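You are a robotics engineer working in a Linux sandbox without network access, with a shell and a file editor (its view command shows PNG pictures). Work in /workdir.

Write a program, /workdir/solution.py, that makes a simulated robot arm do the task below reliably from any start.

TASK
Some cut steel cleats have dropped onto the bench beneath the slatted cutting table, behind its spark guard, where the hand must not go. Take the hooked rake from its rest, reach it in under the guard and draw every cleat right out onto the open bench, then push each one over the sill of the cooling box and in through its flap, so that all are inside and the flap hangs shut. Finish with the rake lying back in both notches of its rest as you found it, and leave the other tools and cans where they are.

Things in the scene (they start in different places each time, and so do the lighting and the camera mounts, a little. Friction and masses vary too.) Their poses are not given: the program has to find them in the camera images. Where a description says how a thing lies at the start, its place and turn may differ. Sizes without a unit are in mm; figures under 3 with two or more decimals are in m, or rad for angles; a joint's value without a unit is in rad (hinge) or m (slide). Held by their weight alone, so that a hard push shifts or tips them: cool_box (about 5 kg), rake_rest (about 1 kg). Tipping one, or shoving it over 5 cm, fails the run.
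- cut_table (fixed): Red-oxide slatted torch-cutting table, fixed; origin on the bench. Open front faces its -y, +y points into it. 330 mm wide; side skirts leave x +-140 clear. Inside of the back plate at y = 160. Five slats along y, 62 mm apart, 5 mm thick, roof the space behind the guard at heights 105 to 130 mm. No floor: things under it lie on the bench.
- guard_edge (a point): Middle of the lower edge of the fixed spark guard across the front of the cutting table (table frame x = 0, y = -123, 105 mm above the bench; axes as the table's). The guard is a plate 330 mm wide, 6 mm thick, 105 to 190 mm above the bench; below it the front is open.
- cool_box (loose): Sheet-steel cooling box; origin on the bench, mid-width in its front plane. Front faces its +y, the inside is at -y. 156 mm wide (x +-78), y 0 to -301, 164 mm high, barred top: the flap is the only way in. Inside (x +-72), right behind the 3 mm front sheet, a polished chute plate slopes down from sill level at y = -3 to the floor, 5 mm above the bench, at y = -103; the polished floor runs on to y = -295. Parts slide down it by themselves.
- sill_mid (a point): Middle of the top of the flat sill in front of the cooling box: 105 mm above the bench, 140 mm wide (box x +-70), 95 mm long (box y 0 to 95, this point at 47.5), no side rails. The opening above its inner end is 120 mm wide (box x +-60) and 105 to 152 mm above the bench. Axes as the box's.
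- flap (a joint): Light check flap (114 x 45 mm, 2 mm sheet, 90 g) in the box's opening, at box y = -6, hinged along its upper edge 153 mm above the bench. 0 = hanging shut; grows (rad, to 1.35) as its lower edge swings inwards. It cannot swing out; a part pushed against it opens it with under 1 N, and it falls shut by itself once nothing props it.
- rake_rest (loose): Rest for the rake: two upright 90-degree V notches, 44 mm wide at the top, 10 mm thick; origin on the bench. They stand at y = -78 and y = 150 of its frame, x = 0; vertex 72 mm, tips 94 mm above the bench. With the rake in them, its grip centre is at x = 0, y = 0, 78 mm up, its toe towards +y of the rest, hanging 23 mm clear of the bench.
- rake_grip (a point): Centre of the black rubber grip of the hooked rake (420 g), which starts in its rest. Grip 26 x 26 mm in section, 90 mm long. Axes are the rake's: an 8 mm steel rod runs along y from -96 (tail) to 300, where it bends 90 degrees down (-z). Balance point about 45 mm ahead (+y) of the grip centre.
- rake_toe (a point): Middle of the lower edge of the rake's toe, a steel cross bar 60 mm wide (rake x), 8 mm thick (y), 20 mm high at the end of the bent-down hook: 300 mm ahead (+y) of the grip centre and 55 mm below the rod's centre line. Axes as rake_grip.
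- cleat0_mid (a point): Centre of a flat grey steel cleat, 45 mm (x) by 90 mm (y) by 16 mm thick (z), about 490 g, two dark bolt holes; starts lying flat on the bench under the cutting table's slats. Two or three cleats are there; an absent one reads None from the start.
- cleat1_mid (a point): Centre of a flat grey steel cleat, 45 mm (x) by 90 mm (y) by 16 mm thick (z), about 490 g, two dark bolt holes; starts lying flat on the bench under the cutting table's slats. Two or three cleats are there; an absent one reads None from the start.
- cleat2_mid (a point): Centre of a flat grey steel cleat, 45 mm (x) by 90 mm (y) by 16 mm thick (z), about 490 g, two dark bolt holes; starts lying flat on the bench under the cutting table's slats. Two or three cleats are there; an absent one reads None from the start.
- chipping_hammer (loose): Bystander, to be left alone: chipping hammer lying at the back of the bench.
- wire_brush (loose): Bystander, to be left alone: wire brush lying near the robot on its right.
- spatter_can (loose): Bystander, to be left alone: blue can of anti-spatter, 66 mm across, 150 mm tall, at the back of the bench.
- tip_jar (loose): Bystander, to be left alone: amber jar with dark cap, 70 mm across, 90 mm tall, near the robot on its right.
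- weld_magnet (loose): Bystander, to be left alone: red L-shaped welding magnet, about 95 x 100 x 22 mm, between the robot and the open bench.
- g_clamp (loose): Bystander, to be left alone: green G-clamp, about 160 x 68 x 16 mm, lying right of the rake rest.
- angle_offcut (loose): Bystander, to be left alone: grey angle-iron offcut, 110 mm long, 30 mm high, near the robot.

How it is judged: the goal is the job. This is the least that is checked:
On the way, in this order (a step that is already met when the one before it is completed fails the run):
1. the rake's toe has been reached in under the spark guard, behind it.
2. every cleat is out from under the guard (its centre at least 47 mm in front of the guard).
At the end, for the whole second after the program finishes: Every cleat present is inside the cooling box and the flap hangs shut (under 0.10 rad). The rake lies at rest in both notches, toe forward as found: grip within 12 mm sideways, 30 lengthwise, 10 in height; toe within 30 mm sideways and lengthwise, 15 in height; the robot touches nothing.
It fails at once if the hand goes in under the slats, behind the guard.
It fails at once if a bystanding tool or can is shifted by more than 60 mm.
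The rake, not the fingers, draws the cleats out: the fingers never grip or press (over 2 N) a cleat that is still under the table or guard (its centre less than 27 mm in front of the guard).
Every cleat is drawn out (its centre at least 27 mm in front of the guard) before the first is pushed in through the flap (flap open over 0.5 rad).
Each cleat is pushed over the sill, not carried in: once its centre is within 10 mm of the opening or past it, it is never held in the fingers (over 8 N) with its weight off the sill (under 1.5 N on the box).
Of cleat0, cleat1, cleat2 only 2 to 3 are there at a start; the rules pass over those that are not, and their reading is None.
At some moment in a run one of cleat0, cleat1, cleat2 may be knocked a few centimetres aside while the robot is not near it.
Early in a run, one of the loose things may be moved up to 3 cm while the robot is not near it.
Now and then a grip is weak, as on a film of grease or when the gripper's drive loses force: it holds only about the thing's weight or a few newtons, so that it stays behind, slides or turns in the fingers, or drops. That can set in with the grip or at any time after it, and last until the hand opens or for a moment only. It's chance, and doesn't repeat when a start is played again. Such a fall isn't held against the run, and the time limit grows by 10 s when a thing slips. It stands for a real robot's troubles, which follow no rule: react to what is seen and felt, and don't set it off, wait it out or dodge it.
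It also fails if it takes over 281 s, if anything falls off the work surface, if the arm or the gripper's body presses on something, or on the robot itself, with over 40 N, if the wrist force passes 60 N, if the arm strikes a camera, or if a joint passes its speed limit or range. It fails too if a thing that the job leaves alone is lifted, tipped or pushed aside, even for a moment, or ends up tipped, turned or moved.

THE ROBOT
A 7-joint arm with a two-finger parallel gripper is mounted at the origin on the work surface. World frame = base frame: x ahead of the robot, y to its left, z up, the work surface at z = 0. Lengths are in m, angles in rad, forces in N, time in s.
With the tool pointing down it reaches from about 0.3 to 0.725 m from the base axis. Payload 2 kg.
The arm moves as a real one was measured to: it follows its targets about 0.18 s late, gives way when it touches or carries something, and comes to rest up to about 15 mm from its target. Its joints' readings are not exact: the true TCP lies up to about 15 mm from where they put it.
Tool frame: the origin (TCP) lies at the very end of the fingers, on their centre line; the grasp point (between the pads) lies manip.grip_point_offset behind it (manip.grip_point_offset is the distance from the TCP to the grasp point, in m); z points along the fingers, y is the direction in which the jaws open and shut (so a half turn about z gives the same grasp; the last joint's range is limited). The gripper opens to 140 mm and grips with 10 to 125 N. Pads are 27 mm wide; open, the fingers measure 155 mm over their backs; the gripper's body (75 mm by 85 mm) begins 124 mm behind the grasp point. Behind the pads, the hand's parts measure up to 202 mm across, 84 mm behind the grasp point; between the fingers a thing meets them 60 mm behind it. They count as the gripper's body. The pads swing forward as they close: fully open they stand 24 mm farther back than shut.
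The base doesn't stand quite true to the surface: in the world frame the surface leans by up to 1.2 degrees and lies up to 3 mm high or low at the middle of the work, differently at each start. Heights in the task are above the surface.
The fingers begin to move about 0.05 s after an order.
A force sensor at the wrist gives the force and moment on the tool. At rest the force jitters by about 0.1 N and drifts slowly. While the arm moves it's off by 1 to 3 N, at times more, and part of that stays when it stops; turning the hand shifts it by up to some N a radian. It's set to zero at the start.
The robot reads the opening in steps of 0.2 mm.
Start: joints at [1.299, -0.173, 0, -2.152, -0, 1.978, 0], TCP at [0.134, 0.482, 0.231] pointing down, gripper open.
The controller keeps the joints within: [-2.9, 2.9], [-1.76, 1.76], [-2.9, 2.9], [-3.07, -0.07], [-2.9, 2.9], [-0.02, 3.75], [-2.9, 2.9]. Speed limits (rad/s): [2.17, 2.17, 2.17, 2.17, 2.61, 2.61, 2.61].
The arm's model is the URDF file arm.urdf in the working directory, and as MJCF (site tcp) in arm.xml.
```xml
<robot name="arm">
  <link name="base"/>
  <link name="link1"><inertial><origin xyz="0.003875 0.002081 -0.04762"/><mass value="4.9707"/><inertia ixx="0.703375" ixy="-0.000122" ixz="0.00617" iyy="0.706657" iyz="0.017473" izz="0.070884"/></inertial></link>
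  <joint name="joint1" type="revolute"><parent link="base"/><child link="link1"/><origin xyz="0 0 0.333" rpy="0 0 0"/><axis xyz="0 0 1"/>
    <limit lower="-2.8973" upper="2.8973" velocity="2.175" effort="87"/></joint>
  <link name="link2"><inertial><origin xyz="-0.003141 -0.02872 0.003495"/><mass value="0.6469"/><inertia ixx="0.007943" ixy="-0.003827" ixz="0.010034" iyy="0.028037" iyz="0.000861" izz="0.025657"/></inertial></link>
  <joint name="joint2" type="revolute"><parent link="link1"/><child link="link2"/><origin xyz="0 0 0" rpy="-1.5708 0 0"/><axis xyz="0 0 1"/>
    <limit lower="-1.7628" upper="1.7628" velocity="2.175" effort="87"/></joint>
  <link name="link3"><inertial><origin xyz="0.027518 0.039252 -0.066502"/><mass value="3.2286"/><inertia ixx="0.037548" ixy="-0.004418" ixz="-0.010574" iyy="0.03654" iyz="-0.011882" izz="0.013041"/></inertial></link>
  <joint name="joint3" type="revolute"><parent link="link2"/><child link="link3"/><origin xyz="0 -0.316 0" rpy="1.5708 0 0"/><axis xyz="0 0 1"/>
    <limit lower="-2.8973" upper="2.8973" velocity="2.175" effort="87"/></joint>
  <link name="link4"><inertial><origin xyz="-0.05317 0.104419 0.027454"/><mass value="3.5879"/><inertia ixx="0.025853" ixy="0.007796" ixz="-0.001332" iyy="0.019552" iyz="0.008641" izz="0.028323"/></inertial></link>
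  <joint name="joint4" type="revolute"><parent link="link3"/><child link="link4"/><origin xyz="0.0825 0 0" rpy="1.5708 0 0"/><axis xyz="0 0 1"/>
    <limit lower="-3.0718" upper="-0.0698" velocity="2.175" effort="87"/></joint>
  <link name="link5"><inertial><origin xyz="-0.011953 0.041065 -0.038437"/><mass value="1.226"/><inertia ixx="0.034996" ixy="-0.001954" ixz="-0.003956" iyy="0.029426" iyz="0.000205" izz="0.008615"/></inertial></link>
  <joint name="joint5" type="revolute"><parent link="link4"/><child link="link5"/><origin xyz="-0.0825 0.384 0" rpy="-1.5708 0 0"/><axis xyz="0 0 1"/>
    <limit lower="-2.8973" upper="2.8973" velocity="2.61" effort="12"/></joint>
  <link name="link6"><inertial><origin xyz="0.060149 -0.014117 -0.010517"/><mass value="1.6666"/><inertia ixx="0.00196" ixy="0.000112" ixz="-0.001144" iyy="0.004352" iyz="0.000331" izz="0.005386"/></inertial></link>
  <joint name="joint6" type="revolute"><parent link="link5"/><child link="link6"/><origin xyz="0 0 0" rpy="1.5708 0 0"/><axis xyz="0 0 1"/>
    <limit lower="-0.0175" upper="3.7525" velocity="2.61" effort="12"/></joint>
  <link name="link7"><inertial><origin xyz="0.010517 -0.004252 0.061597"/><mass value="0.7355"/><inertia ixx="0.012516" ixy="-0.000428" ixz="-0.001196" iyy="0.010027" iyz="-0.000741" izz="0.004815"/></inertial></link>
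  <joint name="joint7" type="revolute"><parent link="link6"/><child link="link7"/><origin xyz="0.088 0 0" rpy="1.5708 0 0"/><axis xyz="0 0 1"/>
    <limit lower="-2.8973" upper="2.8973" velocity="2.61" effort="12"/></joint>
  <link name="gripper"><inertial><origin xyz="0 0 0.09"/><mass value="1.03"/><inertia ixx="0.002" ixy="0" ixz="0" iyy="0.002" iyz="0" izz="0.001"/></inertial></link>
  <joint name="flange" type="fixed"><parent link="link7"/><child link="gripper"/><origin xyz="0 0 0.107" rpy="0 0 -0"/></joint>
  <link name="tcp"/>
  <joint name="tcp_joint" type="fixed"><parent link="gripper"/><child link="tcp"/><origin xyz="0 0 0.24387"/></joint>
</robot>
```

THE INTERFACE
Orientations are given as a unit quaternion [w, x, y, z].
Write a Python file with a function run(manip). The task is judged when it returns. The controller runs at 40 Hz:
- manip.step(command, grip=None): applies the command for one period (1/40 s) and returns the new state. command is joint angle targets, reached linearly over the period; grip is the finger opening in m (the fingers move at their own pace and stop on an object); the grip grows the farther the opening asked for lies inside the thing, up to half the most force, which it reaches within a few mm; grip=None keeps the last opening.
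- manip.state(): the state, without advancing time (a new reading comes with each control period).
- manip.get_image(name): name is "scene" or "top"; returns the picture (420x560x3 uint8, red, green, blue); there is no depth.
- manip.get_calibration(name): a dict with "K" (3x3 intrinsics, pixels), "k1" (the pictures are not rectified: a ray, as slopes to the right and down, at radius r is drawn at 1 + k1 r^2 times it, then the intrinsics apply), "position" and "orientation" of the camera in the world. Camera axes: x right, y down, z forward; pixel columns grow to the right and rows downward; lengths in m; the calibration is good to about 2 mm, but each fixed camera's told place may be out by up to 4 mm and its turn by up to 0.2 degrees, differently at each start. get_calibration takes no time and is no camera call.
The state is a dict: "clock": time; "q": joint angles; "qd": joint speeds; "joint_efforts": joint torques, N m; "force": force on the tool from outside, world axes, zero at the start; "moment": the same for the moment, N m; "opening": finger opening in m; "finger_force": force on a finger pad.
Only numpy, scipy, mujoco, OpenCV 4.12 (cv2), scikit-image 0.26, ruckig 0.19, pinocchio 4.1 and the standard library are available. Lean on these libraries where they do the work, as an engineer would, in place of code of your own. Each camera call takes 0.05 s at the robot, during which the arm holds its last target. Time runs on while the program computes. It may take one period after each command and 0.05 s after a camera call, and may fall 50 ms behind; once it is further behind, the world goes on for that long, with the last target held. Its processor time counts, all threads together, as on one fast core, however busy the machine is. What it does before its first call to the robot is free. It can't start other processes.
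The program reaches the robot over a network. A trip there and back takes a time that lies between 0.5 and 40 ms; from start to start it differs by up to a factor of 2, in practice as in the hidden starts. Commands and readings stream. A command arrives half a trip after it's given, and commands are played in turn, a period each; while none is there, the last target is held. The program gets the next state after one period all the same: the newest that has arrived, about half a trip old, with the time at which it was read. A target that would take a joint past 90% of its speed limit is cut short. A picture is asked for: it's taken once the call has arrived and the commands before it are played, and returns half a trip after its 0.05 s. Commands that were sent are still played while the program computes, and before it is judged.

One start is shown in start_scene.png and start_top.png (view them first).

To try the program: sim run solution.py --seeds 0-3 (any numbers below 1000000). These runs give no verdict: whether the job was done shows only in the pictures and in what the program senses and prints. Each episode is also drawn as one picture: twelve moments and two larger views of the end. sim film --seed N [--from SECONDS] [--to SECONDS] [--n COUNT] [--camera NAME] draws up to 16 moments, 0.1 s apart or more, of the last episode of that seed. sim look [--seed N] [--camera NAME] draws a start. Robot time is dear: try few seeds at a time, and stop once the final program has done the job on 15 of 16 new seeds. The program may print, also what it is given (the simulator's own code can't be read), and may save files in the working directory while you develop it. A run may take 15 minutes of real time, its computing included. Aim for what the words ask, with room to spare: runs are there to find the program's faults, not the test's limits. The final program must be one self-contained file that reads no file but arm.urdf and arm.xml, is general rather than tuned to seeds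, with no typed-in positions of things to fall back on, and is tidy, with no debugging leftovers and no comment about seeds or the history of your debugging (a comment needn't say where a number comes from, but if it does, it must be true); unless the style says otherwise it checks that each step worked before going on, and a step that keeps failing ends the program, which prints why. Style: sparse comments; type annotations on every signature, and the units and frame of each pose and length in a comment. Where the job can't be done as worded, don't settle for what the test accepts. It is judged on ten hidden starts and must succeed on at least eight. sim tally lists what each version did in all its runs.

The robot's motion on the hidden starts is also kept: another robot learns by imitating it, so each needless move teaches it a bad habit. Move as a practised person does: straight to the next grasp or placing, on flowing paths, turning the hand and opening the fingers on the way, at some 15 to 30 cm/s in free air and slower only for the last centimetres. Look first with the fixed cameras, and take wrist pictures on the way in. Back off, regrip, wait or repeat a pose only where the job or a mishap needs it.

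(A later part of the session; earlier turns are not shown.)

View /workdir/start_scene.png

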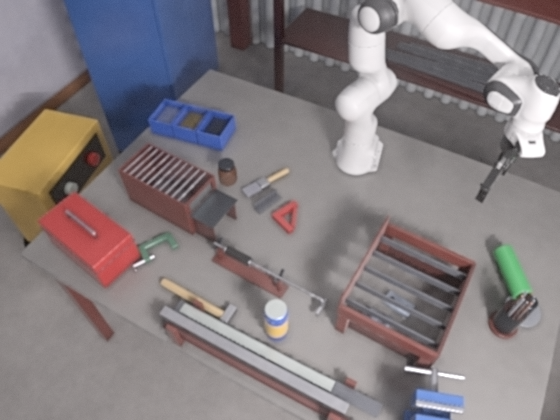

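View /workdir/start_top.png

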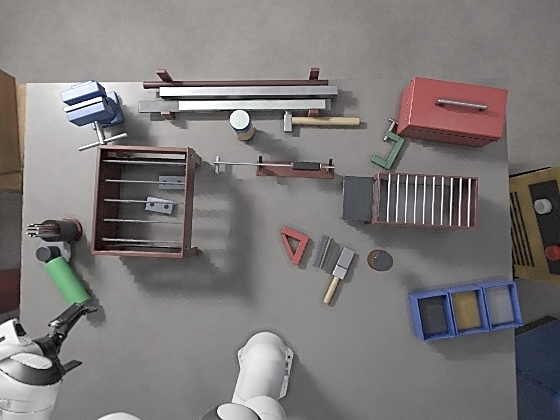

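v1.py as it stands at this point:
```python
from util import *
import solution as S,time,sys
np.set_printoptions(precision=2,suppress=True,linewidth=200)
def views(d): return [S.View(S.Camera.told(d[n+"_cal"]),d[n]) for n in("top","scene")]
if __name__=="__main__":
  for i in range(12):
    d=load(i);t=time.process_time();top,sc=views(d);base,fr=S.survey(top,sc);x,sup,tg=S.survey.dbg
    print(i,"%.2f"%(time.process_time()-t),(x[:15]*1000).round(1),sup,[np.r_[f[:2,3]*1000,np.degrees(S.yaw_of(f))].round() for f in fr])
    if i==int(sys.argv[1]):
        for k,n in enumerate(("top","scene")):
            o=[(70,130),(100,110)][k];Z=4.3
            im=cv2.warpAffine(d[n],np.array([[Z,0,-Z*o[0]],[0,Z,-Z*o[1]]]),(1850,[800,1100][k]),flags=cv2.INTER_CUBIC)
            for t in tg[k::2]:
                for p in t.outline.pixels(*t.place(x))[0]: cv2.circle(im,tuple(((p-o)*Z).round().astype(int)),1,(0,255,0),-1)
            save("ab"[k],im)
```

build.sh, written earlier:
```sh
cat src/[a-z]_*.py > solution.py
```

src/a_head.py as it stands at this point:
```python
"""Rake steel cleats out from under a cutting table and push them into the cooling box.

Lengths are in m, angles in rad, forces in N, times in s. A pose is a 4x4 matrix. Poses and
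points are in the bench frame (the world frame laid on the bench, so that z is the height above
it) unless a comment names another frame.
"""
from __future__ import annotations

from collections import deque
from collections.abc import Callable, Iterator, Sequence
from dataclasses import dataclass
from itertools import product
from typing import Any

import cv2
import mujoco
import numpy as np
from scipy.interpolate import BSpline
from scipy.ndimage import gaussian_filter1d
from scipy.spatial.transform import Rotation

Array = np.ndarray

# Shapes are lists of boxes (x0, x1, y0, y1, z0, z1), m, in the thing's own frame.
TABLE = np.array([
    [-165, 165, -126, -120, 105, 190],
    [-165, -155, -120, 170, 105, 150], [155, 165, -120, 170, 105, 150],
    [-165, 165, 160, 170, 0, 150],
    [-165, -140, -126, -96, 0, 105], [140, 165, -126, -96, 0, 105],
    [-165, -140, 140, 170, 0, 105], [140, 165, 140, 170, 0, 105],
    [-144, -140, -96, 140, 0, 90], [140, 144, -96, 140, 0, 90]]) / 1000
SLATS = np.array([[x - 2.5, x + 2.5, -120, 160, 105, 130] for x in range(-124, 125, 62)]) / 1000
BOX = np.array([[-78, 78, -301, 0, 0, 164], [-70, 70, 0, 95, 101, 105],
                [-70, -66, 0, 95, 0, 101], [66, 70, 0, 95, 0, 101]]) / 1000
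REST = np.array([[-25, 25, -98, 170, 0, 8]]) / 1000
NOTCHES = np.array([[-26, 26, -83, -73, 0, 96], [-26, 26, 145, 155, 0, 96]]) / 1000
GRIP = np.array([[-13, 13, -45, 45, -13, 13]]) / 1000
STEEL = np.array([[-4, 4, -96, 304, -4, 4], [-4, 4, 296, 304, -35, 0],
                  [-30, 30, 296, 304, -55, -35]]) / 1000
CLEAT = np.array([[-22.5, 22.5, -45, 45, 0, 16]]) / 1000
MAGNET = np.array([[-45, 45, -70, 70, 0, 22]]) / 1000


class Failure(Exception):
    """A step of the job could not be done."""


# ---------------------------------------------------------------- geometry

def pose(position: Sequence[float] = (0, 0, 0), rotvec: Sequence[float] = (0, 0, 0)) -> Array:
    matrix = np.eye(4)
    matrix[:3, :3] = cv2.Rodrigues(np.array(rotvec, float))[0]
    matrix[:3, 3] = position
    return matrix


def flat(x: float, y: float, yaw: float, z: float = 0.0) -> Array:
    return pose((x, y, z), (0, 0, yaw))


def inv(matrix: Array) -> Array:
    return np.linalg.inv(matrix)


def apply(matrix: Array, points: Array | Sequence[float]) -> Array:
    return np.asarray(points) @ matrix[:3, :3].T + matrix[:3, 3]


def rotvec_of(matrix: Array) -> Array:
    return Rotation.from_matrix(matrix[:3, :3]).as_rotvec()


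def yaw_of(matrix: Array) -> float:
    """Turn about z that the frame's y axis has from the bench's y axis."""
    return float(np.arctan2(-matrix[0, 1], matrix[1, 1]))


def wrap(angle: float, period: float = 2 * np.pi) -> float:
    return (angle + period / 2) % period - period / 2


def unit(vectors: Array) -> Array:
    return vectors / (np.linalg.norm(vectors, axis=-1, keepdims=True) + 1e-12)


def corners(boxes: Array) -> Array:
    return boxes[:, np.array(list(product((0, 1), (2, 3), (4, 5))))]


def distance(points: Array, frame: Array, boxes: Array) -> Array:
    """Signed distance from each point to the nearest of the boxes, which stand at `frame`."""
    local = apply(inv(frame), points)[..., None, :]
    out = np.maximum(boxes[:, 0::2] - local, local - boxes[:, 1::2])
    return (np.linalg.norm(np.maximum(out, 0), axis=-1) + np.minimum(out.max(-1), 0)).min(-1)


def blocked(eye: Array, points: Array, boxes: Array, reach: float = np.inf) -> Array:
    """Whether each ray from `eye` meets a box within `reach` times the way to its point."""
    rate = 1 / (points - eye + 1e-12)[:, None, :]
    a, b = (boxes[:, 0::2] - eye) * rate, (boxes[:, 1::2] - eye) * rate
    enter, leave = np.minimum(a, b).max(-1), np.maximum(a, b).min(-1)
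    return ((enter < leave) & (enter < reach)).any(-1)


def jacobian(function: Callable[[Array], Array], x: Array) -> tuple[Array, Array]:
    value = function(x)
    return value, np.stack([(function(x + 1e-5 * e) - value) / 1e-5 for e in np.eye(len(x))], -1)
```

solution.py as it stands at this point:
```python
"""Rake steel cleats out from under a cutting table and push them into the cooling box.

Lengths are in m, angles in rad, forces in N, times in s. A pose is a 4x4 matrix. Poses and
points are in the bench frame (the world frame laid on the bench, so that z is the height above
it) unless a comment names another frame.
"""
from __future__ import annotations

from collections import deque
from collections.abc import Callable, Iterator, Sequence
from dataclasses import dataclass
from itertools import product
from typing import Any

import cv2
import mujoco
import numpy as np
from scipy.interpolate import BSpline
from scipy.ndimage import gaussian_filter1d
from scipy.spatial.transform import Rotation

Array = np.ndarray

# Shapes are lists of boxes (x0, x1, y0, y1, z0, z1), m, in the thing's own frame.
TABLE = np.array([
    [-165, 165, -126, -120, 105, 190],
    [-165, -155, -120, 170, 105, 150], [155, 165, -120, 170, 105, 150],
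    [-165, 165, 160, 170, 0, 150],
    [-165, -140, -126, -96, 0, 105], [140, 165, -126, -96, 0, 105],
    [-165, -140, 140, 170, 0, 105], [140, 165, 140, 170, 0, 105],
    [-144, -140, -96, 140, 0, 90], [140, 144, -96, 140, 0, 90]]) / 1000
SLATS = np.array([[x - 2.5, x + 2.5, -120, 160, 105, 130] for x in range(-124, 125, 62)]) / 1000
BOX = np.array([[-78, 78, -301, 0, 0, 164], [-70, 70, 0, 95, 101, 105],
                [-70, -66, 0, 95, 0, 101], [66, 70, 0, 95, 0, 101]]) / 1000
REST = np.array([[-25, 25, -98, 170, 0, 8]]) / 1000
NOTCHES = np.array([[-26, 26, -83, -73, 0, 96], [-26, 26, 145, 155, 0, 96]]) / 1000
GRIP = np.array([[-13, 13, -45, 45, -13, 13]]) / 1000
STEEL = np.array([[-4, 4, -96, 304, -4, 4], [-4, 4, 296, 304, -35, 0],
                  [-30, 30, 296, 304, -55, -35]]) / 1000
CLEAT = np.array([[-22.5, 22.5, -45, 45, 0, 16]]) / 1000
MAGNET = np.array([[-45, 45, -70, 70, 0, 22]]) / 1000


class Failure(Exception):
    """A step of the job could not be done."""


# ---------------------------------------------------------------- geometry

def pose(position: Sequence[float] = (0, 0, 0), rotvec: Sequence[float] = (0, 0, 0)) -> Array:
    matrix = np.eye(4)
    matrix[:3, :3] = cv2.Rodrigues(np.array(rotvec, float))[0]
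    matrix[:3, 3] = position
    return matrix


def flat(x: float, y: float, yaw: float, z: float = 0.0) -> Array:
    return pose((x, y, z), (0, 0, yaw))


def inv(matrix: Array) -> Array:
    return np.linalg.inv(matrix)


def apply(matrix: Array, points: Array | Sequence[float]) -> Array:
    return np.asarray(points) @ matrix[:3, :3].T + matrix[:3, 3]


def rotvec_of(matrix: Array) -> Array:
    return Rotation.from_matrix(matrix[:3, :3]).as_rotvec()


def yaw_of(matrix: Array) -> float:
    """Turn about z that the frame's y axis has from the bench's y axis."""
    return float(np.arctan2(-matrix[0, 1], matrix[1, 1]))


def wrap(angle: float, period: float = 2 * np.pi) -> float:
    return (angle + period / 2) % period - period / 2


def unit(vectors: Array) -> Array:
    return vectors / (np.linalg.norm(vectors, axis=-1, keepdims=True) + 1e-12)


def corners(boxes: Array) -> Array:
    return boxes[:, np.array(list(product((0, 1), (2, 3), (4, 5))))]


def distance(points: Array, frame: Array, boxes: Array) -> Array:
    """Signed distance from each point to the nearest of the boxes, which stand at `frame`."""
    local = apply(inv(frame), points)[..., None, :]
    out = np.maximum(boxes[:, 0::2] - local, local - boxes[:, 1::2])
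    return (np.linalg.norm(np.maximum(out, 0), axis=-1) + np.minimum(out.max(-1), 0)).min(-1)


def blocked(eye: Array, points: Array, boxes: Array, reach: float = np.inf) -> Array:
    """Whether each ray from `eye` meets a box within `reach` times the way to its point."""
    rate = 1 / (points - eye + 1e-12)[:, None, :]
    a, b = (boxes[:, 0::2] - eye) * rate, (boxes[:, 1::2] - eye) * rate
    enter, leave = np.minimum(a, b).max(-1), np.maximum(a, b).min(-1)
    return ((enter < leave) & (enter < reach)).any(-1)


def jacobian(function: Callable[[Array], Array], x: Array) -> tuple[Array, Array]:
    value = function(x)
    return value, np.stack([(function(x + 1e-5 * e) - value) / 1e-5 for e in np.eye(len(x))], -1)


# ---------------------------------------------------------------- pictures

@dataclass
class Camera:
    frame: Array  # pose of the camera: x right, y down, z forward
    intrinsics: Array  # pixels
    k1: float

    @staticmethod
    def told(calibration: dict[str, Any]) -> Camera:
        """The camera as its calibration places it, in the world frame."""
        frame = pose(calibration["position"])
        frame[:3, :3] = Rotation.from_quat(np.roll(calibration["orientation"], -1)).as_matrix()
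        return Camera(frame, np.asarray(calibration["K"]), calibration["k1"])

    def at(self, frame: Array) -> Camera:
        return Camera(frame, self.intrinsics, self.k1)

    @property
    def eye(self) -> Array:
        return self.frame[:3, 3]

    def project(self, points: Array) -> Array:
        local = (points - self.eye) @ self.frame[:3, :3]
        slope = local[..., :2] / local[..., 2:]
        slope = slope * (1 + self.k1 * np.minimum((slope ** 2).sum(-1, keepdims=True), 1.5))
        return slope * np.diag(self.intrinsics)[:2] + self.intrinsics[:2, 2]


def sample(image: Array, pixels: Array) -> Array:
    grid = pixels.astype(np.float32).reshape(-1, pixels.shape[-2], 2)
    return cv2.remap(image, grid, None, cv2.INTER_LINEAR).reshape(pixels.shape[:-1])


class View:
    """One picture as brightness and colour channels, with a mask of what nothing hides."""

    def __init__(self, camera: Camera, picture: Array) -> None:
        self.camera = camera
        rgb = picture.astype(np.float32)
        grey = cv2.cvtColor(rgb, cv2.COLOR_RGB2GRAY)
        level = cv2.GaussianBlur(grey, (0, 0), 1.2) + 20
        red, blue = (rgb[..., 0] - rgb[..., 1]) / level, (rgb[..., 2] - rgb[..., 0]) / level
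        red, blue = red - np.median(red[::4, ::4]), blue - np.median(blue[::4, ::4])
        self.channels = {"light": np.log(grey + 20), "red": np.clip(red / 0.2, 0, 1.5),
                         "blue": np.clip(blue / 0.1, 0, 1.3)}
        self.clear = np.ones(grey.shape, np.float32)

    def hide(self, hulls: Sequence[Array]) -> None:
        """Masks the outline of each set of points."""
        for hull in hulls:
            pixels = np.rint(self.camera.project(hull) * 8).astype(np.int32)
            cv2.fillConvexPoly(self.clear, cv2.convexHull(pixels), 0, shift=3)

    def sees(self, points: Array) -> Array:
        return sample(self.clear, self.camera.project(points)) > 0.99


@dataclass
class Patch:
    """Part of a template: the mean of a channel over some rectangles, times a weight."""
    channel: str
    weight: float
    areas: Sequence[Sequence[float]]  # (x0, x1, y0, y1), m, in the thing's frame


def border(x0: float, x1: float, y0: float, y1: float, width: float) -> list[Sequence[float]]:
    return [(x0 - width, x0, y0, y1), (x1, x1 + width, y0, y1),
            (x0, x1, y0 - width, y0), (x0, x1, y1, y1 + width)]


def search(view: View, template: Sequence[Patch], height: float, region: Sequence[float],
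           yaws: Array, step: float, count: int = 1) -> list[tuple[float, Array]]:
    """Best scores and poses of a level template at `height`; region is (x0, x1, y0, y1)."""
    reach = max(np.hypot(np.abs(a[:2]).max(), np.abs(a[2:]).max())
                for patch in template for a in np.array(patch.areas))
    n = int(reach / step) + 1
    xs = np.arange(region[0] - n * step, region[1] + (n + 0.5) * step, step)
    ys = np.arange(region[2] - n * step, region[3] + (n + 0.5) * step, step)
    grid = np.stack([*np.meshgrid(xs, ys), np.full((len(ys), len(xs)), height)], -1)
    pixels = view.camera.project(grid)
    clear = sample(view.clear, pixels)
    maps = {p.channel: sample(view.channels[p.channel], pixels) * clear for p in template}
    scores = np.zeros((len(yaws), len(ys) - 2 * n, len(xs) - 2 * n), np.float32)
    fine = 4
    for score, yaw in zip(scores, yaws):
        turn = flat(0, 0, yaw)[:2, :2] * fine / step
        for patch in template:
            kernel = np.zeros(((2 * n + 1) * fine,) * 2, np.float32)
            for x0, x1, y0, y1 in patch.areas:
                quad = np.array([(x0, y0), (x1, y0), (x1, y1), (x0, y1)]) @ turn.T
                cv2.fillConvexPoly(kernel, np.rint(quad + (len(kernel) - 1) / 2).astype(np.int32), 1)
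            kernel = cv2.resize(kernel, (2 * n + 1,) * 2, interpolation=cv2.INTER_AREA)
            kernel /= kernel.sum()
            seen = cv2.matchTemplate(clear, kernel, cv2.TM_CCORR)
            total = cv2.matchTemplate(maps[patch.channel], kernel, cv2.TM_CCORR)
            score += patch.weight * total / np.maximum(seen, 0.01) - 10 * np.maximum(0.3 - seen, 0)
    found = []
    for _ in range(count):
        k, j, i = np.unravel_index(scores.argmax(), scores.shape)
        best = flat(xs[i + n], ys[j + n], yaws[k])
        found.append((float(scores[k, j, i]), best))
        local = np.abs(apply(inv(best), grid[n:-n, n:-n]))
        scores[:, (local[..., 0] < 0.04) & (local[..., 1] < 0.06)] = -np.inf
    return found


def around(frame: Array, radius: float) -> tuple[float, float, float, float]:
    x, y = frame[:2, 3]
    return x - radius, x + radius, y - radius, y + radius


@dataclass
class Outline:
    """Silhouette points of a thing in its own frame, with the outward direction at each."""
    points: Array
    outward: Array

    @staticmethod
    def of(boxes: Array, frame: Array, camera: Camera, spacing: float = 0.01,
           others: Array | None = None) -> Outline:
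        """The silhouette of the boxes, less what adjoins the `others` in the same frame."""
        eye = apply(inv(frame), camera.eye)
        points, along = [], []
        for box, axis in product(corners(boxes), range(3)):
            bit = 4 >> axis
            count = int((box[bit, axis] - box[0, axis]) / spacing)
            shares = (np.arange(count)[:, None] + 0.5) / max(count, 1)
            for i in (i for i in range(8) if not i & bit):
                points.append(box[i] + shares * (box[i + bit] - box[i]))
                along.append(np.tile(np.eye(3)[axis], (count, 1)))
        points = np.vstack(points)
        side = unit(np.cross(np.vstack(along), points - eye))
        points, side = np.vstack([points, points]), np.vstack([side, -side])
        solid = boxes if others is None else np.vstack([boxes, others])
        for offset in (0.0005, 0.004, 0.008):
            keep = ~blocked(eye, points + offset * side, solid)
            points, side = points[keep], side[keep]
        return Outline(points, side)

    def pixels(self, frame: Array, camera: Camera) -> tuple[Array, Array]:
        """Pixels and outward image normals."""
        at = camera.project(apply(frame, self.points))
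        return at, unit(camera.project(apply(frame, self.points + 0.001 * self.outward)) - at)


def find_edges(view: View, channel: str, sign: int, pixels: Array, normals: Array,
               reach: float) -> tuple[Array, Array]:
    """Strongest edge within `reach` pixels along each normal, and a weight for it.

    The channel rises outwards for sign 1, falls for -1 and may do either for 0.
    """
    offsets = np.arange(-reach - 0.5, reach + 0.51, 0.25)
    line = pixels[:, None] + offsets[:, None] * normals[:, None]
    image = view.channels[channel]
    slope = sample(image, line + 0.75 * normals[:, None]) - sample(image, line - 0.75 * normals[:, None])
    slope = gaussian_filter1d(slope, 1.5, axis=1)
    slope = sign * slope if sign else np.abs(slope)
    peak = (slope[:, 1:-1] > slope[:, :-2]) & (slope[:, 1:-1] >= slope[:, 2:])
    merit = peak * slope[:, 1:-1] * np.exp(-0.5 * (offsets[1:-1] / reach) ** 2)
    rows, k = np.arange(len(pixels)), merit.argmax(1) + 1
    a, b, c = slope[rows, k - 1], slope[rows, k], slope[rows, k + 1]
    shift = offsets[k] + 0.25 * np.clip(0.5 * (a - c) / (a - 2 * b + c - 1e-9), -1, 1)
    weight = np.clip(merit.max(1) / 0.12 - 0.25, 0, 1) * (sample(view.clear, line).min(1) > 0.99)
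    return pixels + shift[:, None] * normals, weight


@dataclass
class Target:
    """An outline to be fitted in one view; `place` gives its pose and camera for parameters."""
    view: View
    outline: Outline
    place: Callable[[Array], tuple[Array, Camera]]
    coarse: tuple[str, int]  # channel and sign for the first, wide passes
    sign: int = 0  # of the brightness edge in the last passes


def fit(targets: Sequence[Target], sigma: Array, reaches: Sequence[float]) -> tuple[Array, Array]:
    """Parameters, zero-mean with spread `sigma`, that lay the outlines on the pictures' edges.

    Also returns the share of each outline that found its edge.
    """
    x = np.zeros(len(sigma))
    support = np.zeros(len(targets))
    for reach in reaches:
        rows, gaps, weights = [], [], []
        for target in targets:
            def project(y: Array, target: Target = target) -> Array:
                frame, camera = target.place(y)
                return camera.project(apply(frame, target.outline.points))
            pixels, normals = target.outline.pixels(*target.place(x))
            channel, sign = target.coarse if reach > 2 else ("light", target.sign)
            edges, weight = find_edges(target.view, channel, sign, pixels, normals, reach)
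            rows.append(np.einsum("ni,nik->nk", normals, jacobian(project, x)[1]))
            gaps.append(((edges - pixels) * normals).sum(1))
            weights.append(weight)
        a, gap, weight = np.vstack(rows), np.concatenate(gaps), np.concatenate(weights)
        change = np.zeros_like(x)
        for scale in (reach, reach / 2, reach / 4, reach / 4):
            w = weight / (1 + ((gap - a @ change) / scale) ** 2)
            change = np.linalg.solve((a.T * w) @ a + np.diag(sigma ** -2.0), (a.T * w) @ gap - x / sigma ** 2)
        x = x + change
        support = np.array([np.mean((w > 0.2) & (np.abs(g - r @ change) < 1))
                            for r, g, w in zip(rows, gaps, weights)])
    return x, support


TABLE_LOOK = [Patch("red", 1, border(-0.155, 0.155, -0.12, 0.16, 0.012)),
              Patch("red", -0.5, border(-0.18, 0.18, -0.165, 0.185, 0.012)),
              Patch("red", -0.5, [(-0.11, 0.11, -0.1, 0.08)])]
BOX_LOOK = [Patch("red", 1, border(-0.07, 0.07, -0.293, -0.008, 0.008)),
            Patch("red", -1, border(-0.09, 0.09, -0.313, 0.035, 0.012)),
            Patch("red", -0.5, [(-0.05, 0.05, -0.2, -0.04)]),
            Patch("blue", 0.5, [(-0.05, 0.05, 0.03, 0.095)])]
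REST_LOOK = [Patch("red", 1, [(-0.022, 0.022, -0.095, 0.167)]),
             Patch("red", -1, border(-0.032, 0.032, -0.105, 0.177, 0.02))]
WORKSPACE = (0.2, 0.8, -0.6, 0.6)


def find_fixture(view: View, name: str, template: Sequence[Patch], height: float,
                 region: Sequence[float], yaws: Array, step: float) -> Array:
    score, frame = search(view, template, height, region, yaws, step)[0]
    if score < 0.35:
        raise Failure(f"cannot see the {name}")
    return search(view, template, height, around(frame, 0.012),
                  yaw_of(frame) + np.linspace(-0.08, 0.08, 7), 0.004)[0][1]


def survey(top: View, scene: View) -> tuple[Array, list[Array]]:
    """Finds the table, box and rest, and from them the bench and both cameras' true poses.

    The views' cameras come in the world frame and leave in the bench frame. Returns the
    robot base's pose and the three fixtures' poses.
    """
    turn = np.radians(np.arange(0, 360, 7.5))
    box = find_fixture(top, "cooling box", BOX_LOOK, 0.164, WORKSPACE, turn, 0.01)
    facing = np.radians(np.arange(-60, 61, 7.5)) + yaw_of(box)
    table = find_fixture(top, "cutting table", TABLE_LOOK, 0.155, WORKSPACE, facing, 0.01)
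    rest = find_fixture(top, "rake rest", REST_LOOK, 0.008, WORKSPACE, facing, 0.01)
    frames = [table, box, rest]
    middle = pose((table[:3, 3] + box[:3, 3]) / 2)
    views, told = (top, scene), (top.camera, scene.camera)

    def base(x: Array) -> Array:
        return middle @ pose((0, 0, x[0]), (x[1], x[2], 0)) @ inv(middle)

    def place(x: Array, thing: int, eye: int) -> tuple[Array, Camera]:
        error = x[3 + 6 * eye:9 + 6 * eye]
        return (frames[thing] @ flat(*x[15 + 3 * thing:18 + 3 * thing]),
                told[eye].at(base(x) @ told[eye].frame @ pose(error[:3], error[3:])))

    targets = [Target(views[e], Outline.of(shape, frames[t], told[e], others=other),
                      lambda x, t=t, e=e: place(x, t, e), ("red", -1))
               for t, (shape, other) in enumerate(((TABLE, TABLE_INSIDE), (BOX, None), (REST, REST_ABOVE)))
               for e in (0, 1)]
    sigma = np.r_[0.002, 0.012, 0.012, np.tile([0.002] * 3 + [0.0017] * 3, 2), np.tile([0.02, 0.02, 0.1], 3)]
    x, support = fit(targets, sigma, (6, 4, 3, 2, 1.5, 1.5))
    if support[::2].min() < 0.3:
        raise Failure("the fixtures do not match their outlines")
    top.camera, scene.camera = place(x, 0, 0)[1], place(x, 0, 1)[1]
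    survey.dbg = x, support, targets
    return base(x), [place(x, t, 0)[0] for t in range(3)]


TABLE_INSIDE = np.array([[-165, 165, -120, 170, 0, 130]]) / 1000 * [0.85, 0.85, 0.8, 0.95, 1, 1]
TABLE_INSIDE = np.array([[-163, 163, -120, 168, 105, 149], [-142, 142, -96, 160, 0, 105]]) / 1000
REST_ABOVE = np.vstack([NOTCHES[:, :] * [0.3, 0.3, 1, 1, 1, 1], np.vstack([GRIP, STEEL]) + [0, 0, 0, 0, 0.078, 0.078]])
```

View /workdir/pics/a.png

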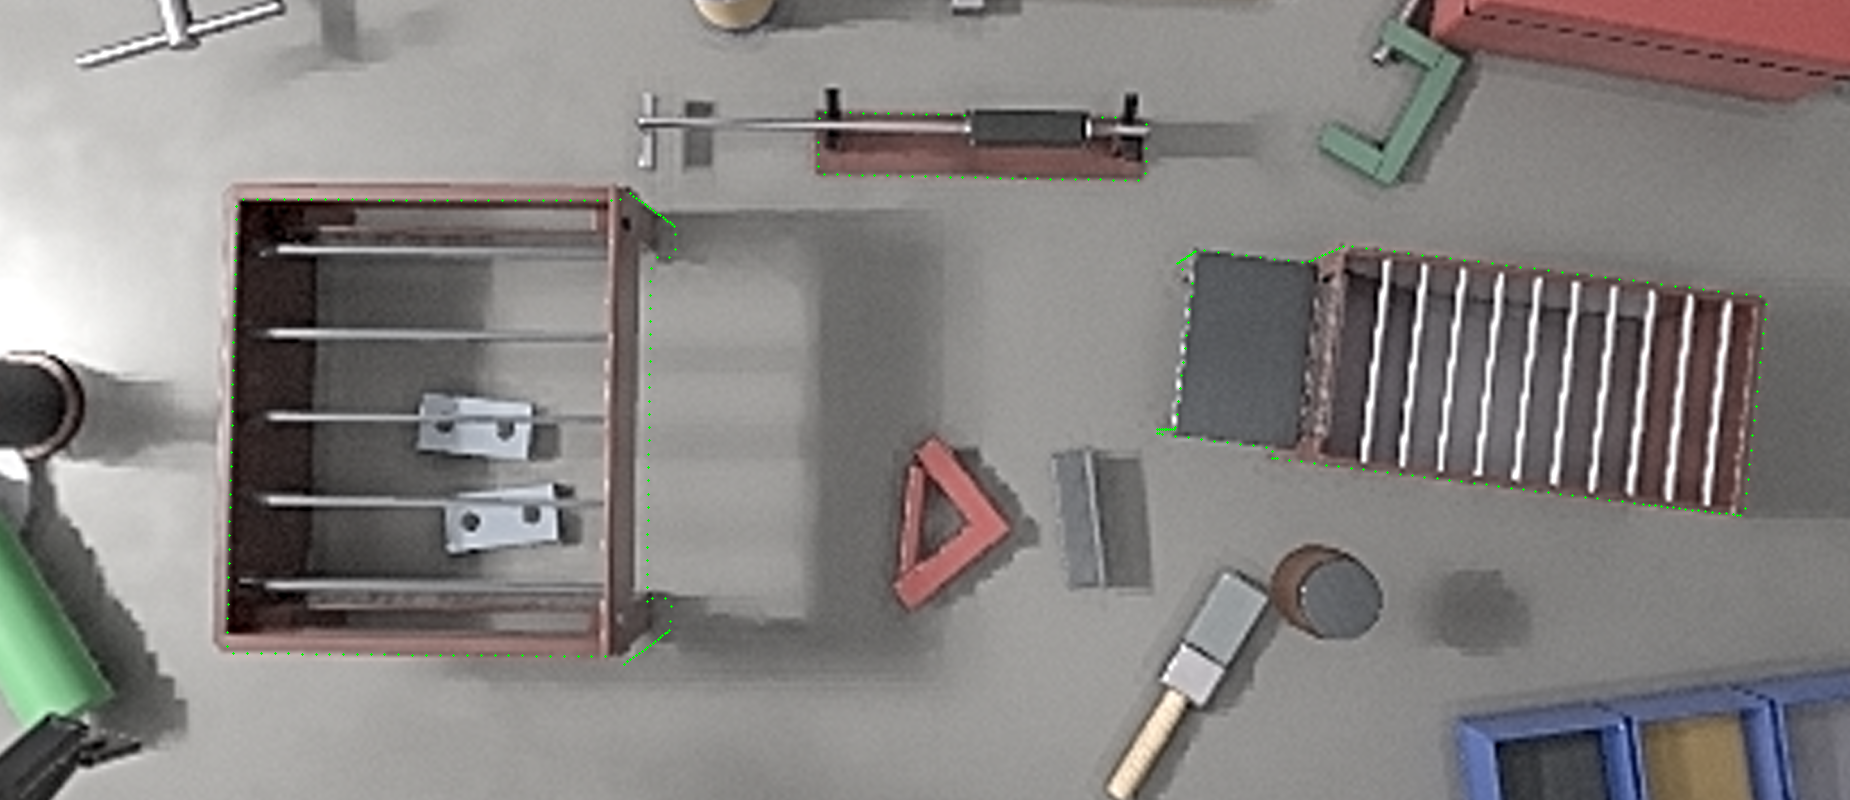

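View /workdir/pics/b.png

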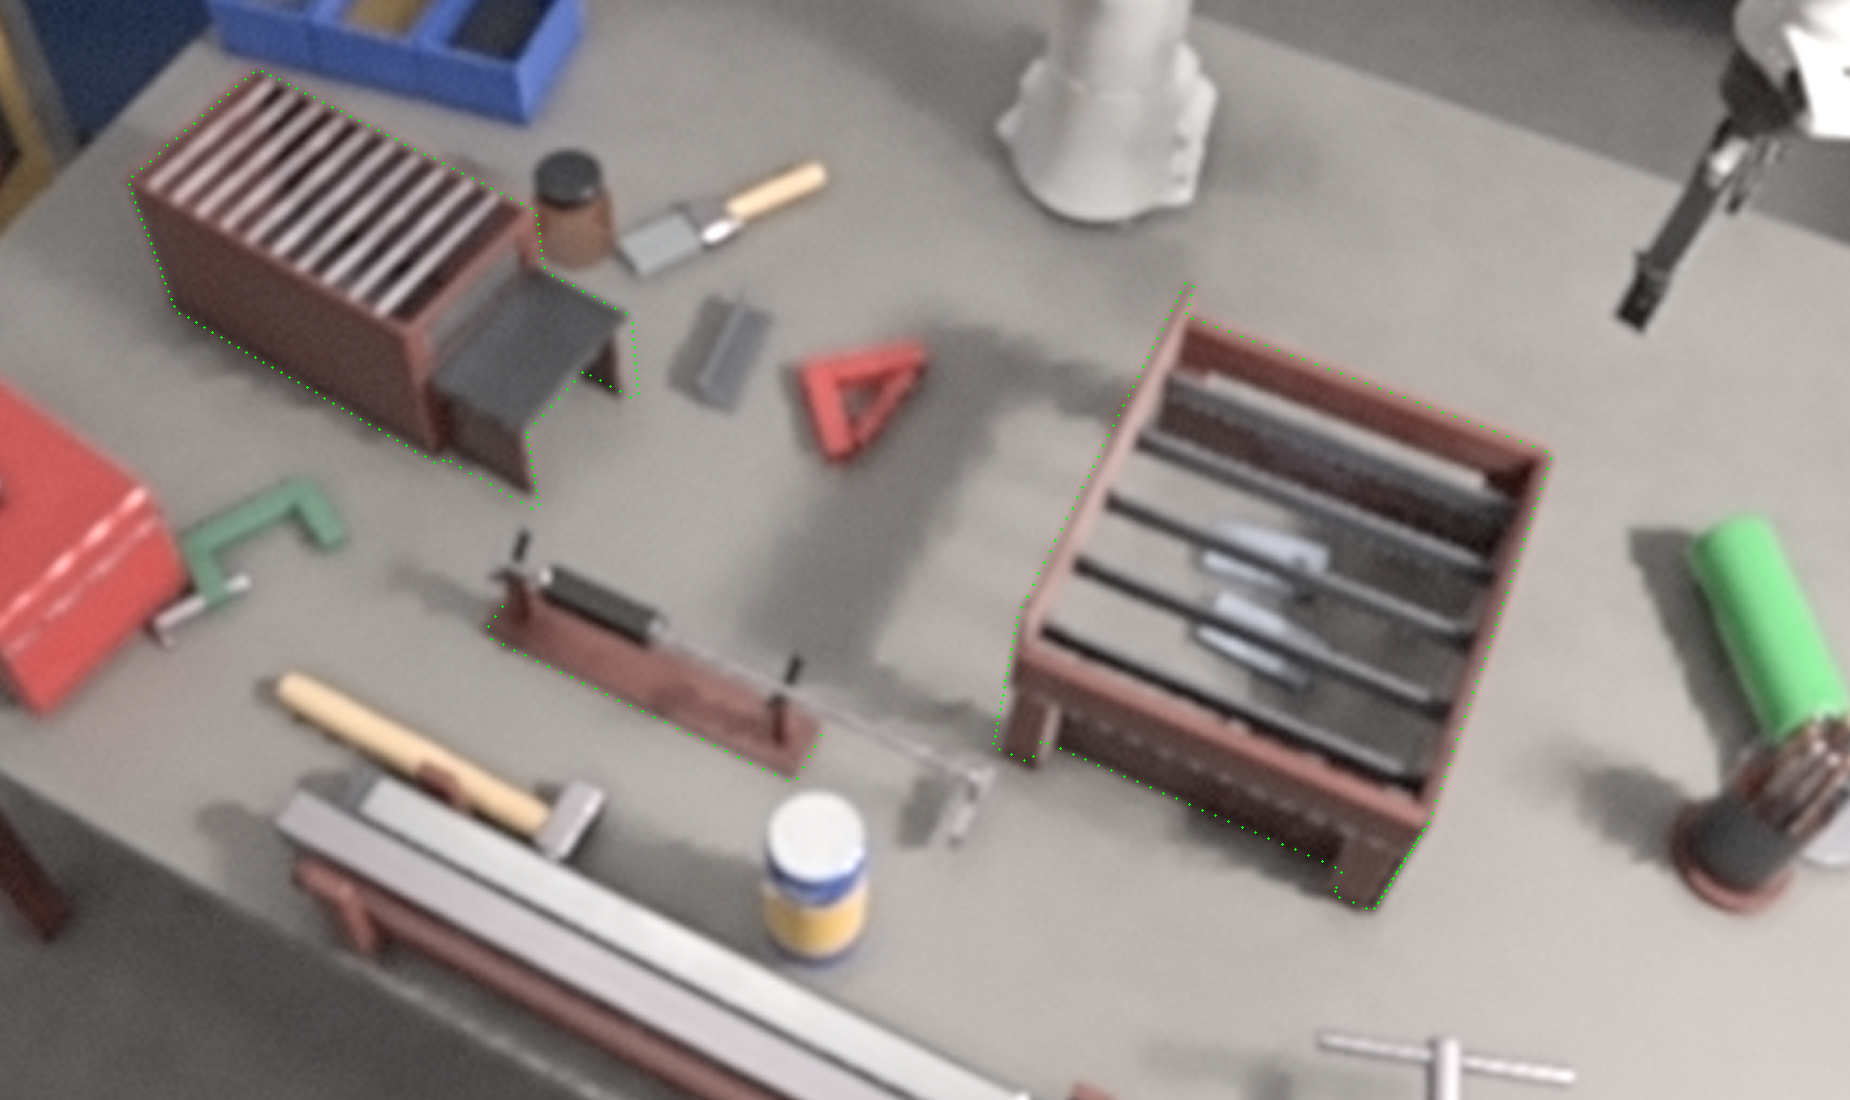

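```bash
cd /workdir; python - <<'E'
import re
s=open("src/b_vision.py").read()
s=s.replace('''"blue": np.clip(blue / 0.1, 0, 1.3)}''','''"blue": np.clip(blue / 0.1, 0, 1.3), "rust": (rgb[..., 0] - rgb[..., 1]) / 40}''')
s=s.replace('("red", -1))','("rust", -1))').replace("(6, 4, 3, 2, 1.5, 1.5)","(6, 4, 3, 2.5, 1.25, 1)")
s=s.replace('Patch("blue", 0.5, [(-0.05, 0.05, 0.03, 0.095)])]','Patch("blue", 0.25, [(-0.05, 0.05, 0.03, 0.095)])]')
s=s.replace("np.clip(red / 0.2, 0, 1.5)","np.clip(red / 0.12, 0, 1)")
open("src/b_vision.py","w").write(s)
s=open("src/a_head.py").read()
s=s.replace("105, 150]","105, 160]").replace("0, 150]","0, 160]").replace("-126, -96","-120, -96").replace("[-70, -66, 0, 95, 0, 101], [66, 70, 0, 95, 0, 101]","[-68, -64, 0, 90, 0, 101], [64, 68, 0, 90, 0, 101]")
open("src/a_head.py","w").write(s)
E
sh build.sh; cat > v2.py <<'E'
from v1 import *
import copy
# (thing, axis, value, symmetric)
dims=[(0,0,165,1),(0,1,170,0),(0,2,160,0),(0,1,-120,0),(0,0,144,1),(0,1,-96,0),(1,0,68,1),(1,1,90,0),(1,0,78,1),(1,0,70,1),(1,1,-301,0),(1,1,95,0),(2,0,25,1),(2,1,-98,0),(2,1,170,0),(2,2,8,0)]
for last in (("light",0,1.25),("rust",-1,2.5)):
 H=np.zeros((len(dims),)*2);g=np.zeros(len(dims))
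 for i in range(12):
    d=load(i);top,sc=views(d);base,fr=S.survey(top,sc);x,sup,tg=S.survey.dbg
    A=[];G=[];W=[]
    for k,t in enumerate(tg):
        px,nr=t.outline.pixels(*t.place(x));e,w=S.find_edges(t.view,last[0],last[1],px,nr,last[2])
        def f(y):
            P=t.outline.points.copy()
            for j,(th,ax,v,sy) in enumerate(dims):
                if th==k//2:
                    c=t.outline.points[:,ax]
                    P[:,ax]+=y[24+j]*(np.isclose(c,v/1000)-sy*1.0*np.isclose(c,-v/1000))
            F,cam=t.place(y[:24]);return cam.project(S.apply(F,P))
        A.append(np.einsum("ni,nik->nk",nr,S.jacobian(f,np.r_[x,np.zeros(len(dims))])[1]));G.append(((e-px)*nr).sum(1));W.append(w)
    A=np.vstack(A);G=np.concatenate(G);W=np.concatenate(W)/(1+G**2)
    sg=np.r_[0.002, 0.012, 0.012, np.tile([0.002] * 3 + [0.0017] * 3, 2), np.tile([0.02, 0.02, 0.1], 3)]
    h=(A.T*W)@A;b=(A.T*W)@G;h[:24,:24]+=np.diag(sg**-2);b[:24]-=x/sg**2
    K=h[24:,:24]@np.linalg.inv(h[:24,:24]);H+=h[24:,24:]-K@h[:24,24:];g+=b[24:]-K@b[:24]
 H+=np.eye(len(dims))/0.002**2
 print(last,[(dm[:3],round(float(v)*1000,1)) for dm,v in zip(dims,np.linalg.solve(H,g))])
E
python v1.py 3; python v2.py
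```

View /workdir/pics/a.png

```text
0 0.26 [-1.8 -7.1 -6.7 -0.3  2.3  1.6 -1.8 -0.2 -0.1 -1.4  1.6 -1.1 -1.7 -1.6  0.2] [0.73 0.58 0.85 0.64 1.   0.82] [array([436., 337.,  -4.]), array([ 471., -332.,    4.]), array([ 668., -193.,   -4.])]
1 0.26 [ 0.9  4.7 -7.9  0.9 -1.   0.6  1.   0.8  0.3  1.5 -1.2 -0.8  1.2  1.5 -0.3] [0.54 0.55 0.72 0.43 0.94 0.82] [array([532., 300.,   4.]), array([ 516., -349.,   -1.]), array([ 652., -166.,    0.])]
2 0.26 [ 1.  -6.8  1.5 -0.6  1.3  0.6 -1.1 -0.6  0.1 -1.1 -0.3 -1.9  0.4 -1.4  0.1] [0.62 0.71 0.85 0.62 1.   0.94] [array([484., 324.,  -4.]), array([ 447., -396.,   -8.]), array([ 645., -201.,   -3.])]
3 0.26 [ 1.4 -4.1 10.7 -0.2 -0.1 -0.7 -0.1 -0.2 -0.2 -0.2 -0.7 -0.4  0.8 -0.1  0.2] [0.64 0.64 0.82 0.49 0.98 1.  ] [array([418., 280.,   1.]), array([ 478., -343.,   -6.]), array([ 652., -132.,    0.])]
4 0.26 [ 0.5  6.6 -4.7  0.3  1.2 -0.5 -0.9  0.5  0.3 -0.2  1.  -0.9 -1.3 -0.2 -0.4] [0.64 0.77 0.83 0.65 0.94 0.82] [array([491., 352.,  -4.]), array([ 493., -346.,   -6.]), array([ 671., -113.,   -0.])]
5 0.26 [  1.4 -10.    1.9   0.6  -0.1  -1.6   0.    0.6  -0.6   0.7   0.4  -0.   -0.3   1.1   0.5] [0.64 0.7  0.79 0.63 0.98 0.88] [array([449., 322.,  -2.]), array([ 431., -374.,   -8.]), array([ 668., -101.,   -2.])]
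6 0.26 [  0.2   3.9 -10.6  -0.6  -0.7   0.3   0.7  -0.5  -0.4  -0.2  -1.1   0.2   1.1   0.1   0.3] [0.61 0.59 0.8  0.6  0.92 0.76] [array([485., 367.,  -1.]), array([ 494., -399.,   -3.]), array([ 662., -142.,    3.])]
7 0.26 [-1.  -5.5  2.7 -1.1  1.2  1.3 -1.  -0.7  0.8 -1.5  0.2 -0.5 -0.2 -2.  -0.6] [0.64 0.66 0.88 0.57 0.96 0.82] [array([491., 355.,  -2.]), array([ 461., -329.,    5.]), array([ 669., -213.,   -1.])]
8 0.26 [ 1.3  4.6 -2.7 -0.5 -0.6  0.   0.6 -0.5  0.  -0.1 -1.6 -0.5  1.6 -0.1 -0. ] [0.63 0.49 0.72 0.59 0.85 0.5 ] [array([525., 342.,  -4.]), array([ 510., -380.,   -4.]), array([ 688., -193.,   -1.])]
9 0.25 [ 0.3 11.3 -6.7 -0.8  0.7  0.5 -0.4 -0.4  0.6 -1.  -0.4 -0.8  0.2 -1.1 -0.8] [0.76 0.67 0.82 0.71 0.9  0.88] [array([435., 284.,   3.]), array([ 448., -399.,    7.]), array([ 650., -144.,   -3.])]
10 0.25 [ 1.4  0.2 -1.  -0.5  0.3 -0.6 -0.2 -0.6 -0.3 -0.6 -0.5 -0.6  0.6 -0.6  0.3] [0.74 0.79 0.86 0.64 0.94 0.21] [array([523., 358.,  -3.]), array([ 498., -440.,    6.]), array([ 658., -103.,   -1.])]
11 0.26 [ 1.1 14.3  2.9  0.  -0.4  0.6  0.3  0.  -0.1  0.3 -1.4 -1.1  1.4  0.6 -0.1] [0.69 0.83 0.69 0.51 1.   1.  ] [array([490., 288.,  -4.]), array([ 505., -390.,   -6.]), array([ 641., -207.,    0.])]
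('light', 0, 1.25) [((0, 0, 165), 0.6), ((0, 1, 170), -0.8), ((0, 2, 160), -3.8), ((0, 1, -120), -0.4), ((0, 0, 144), -0.3), ((0, 1, -96), -0.1), ((1, 0, 68), -1.6), ((1, 1, 90), -0.4), ((1, 0, 78), -0.4), ((1, 0, 70), 0.0), ((1, 1, -301), 1.0), ((1, 1, 95), -0.2), ((2, 0, 25), 0.4), ((2, 1, -98), -0.4), ((2, 1, 170), 0.2), ((2, 2, 8), 0.4)]
('rust', -1, 2.5) [((0, 0, 165), 2.8), ((0, 1, 170), 0.3), ((0, 2, 160), -6.2), ((0, 1, -120), 1.1), ((0, 0, 144), -0.1), ((0, 1, -96), 3.0), ((1, 0, 68), -2.5), ((1, 1, 90), 2.8), ((1, 0, 78), 1.0), ((1, 0, 70), 0.0), ((1, 1, -301), 2.5), ((1, 1, 95), 0.0), ((2, 0, 25), 0.5), ((2, 1, -98), 0.0), ((2, 1, 170), -0.1), ((2, 2, 8), -0.3)]
```

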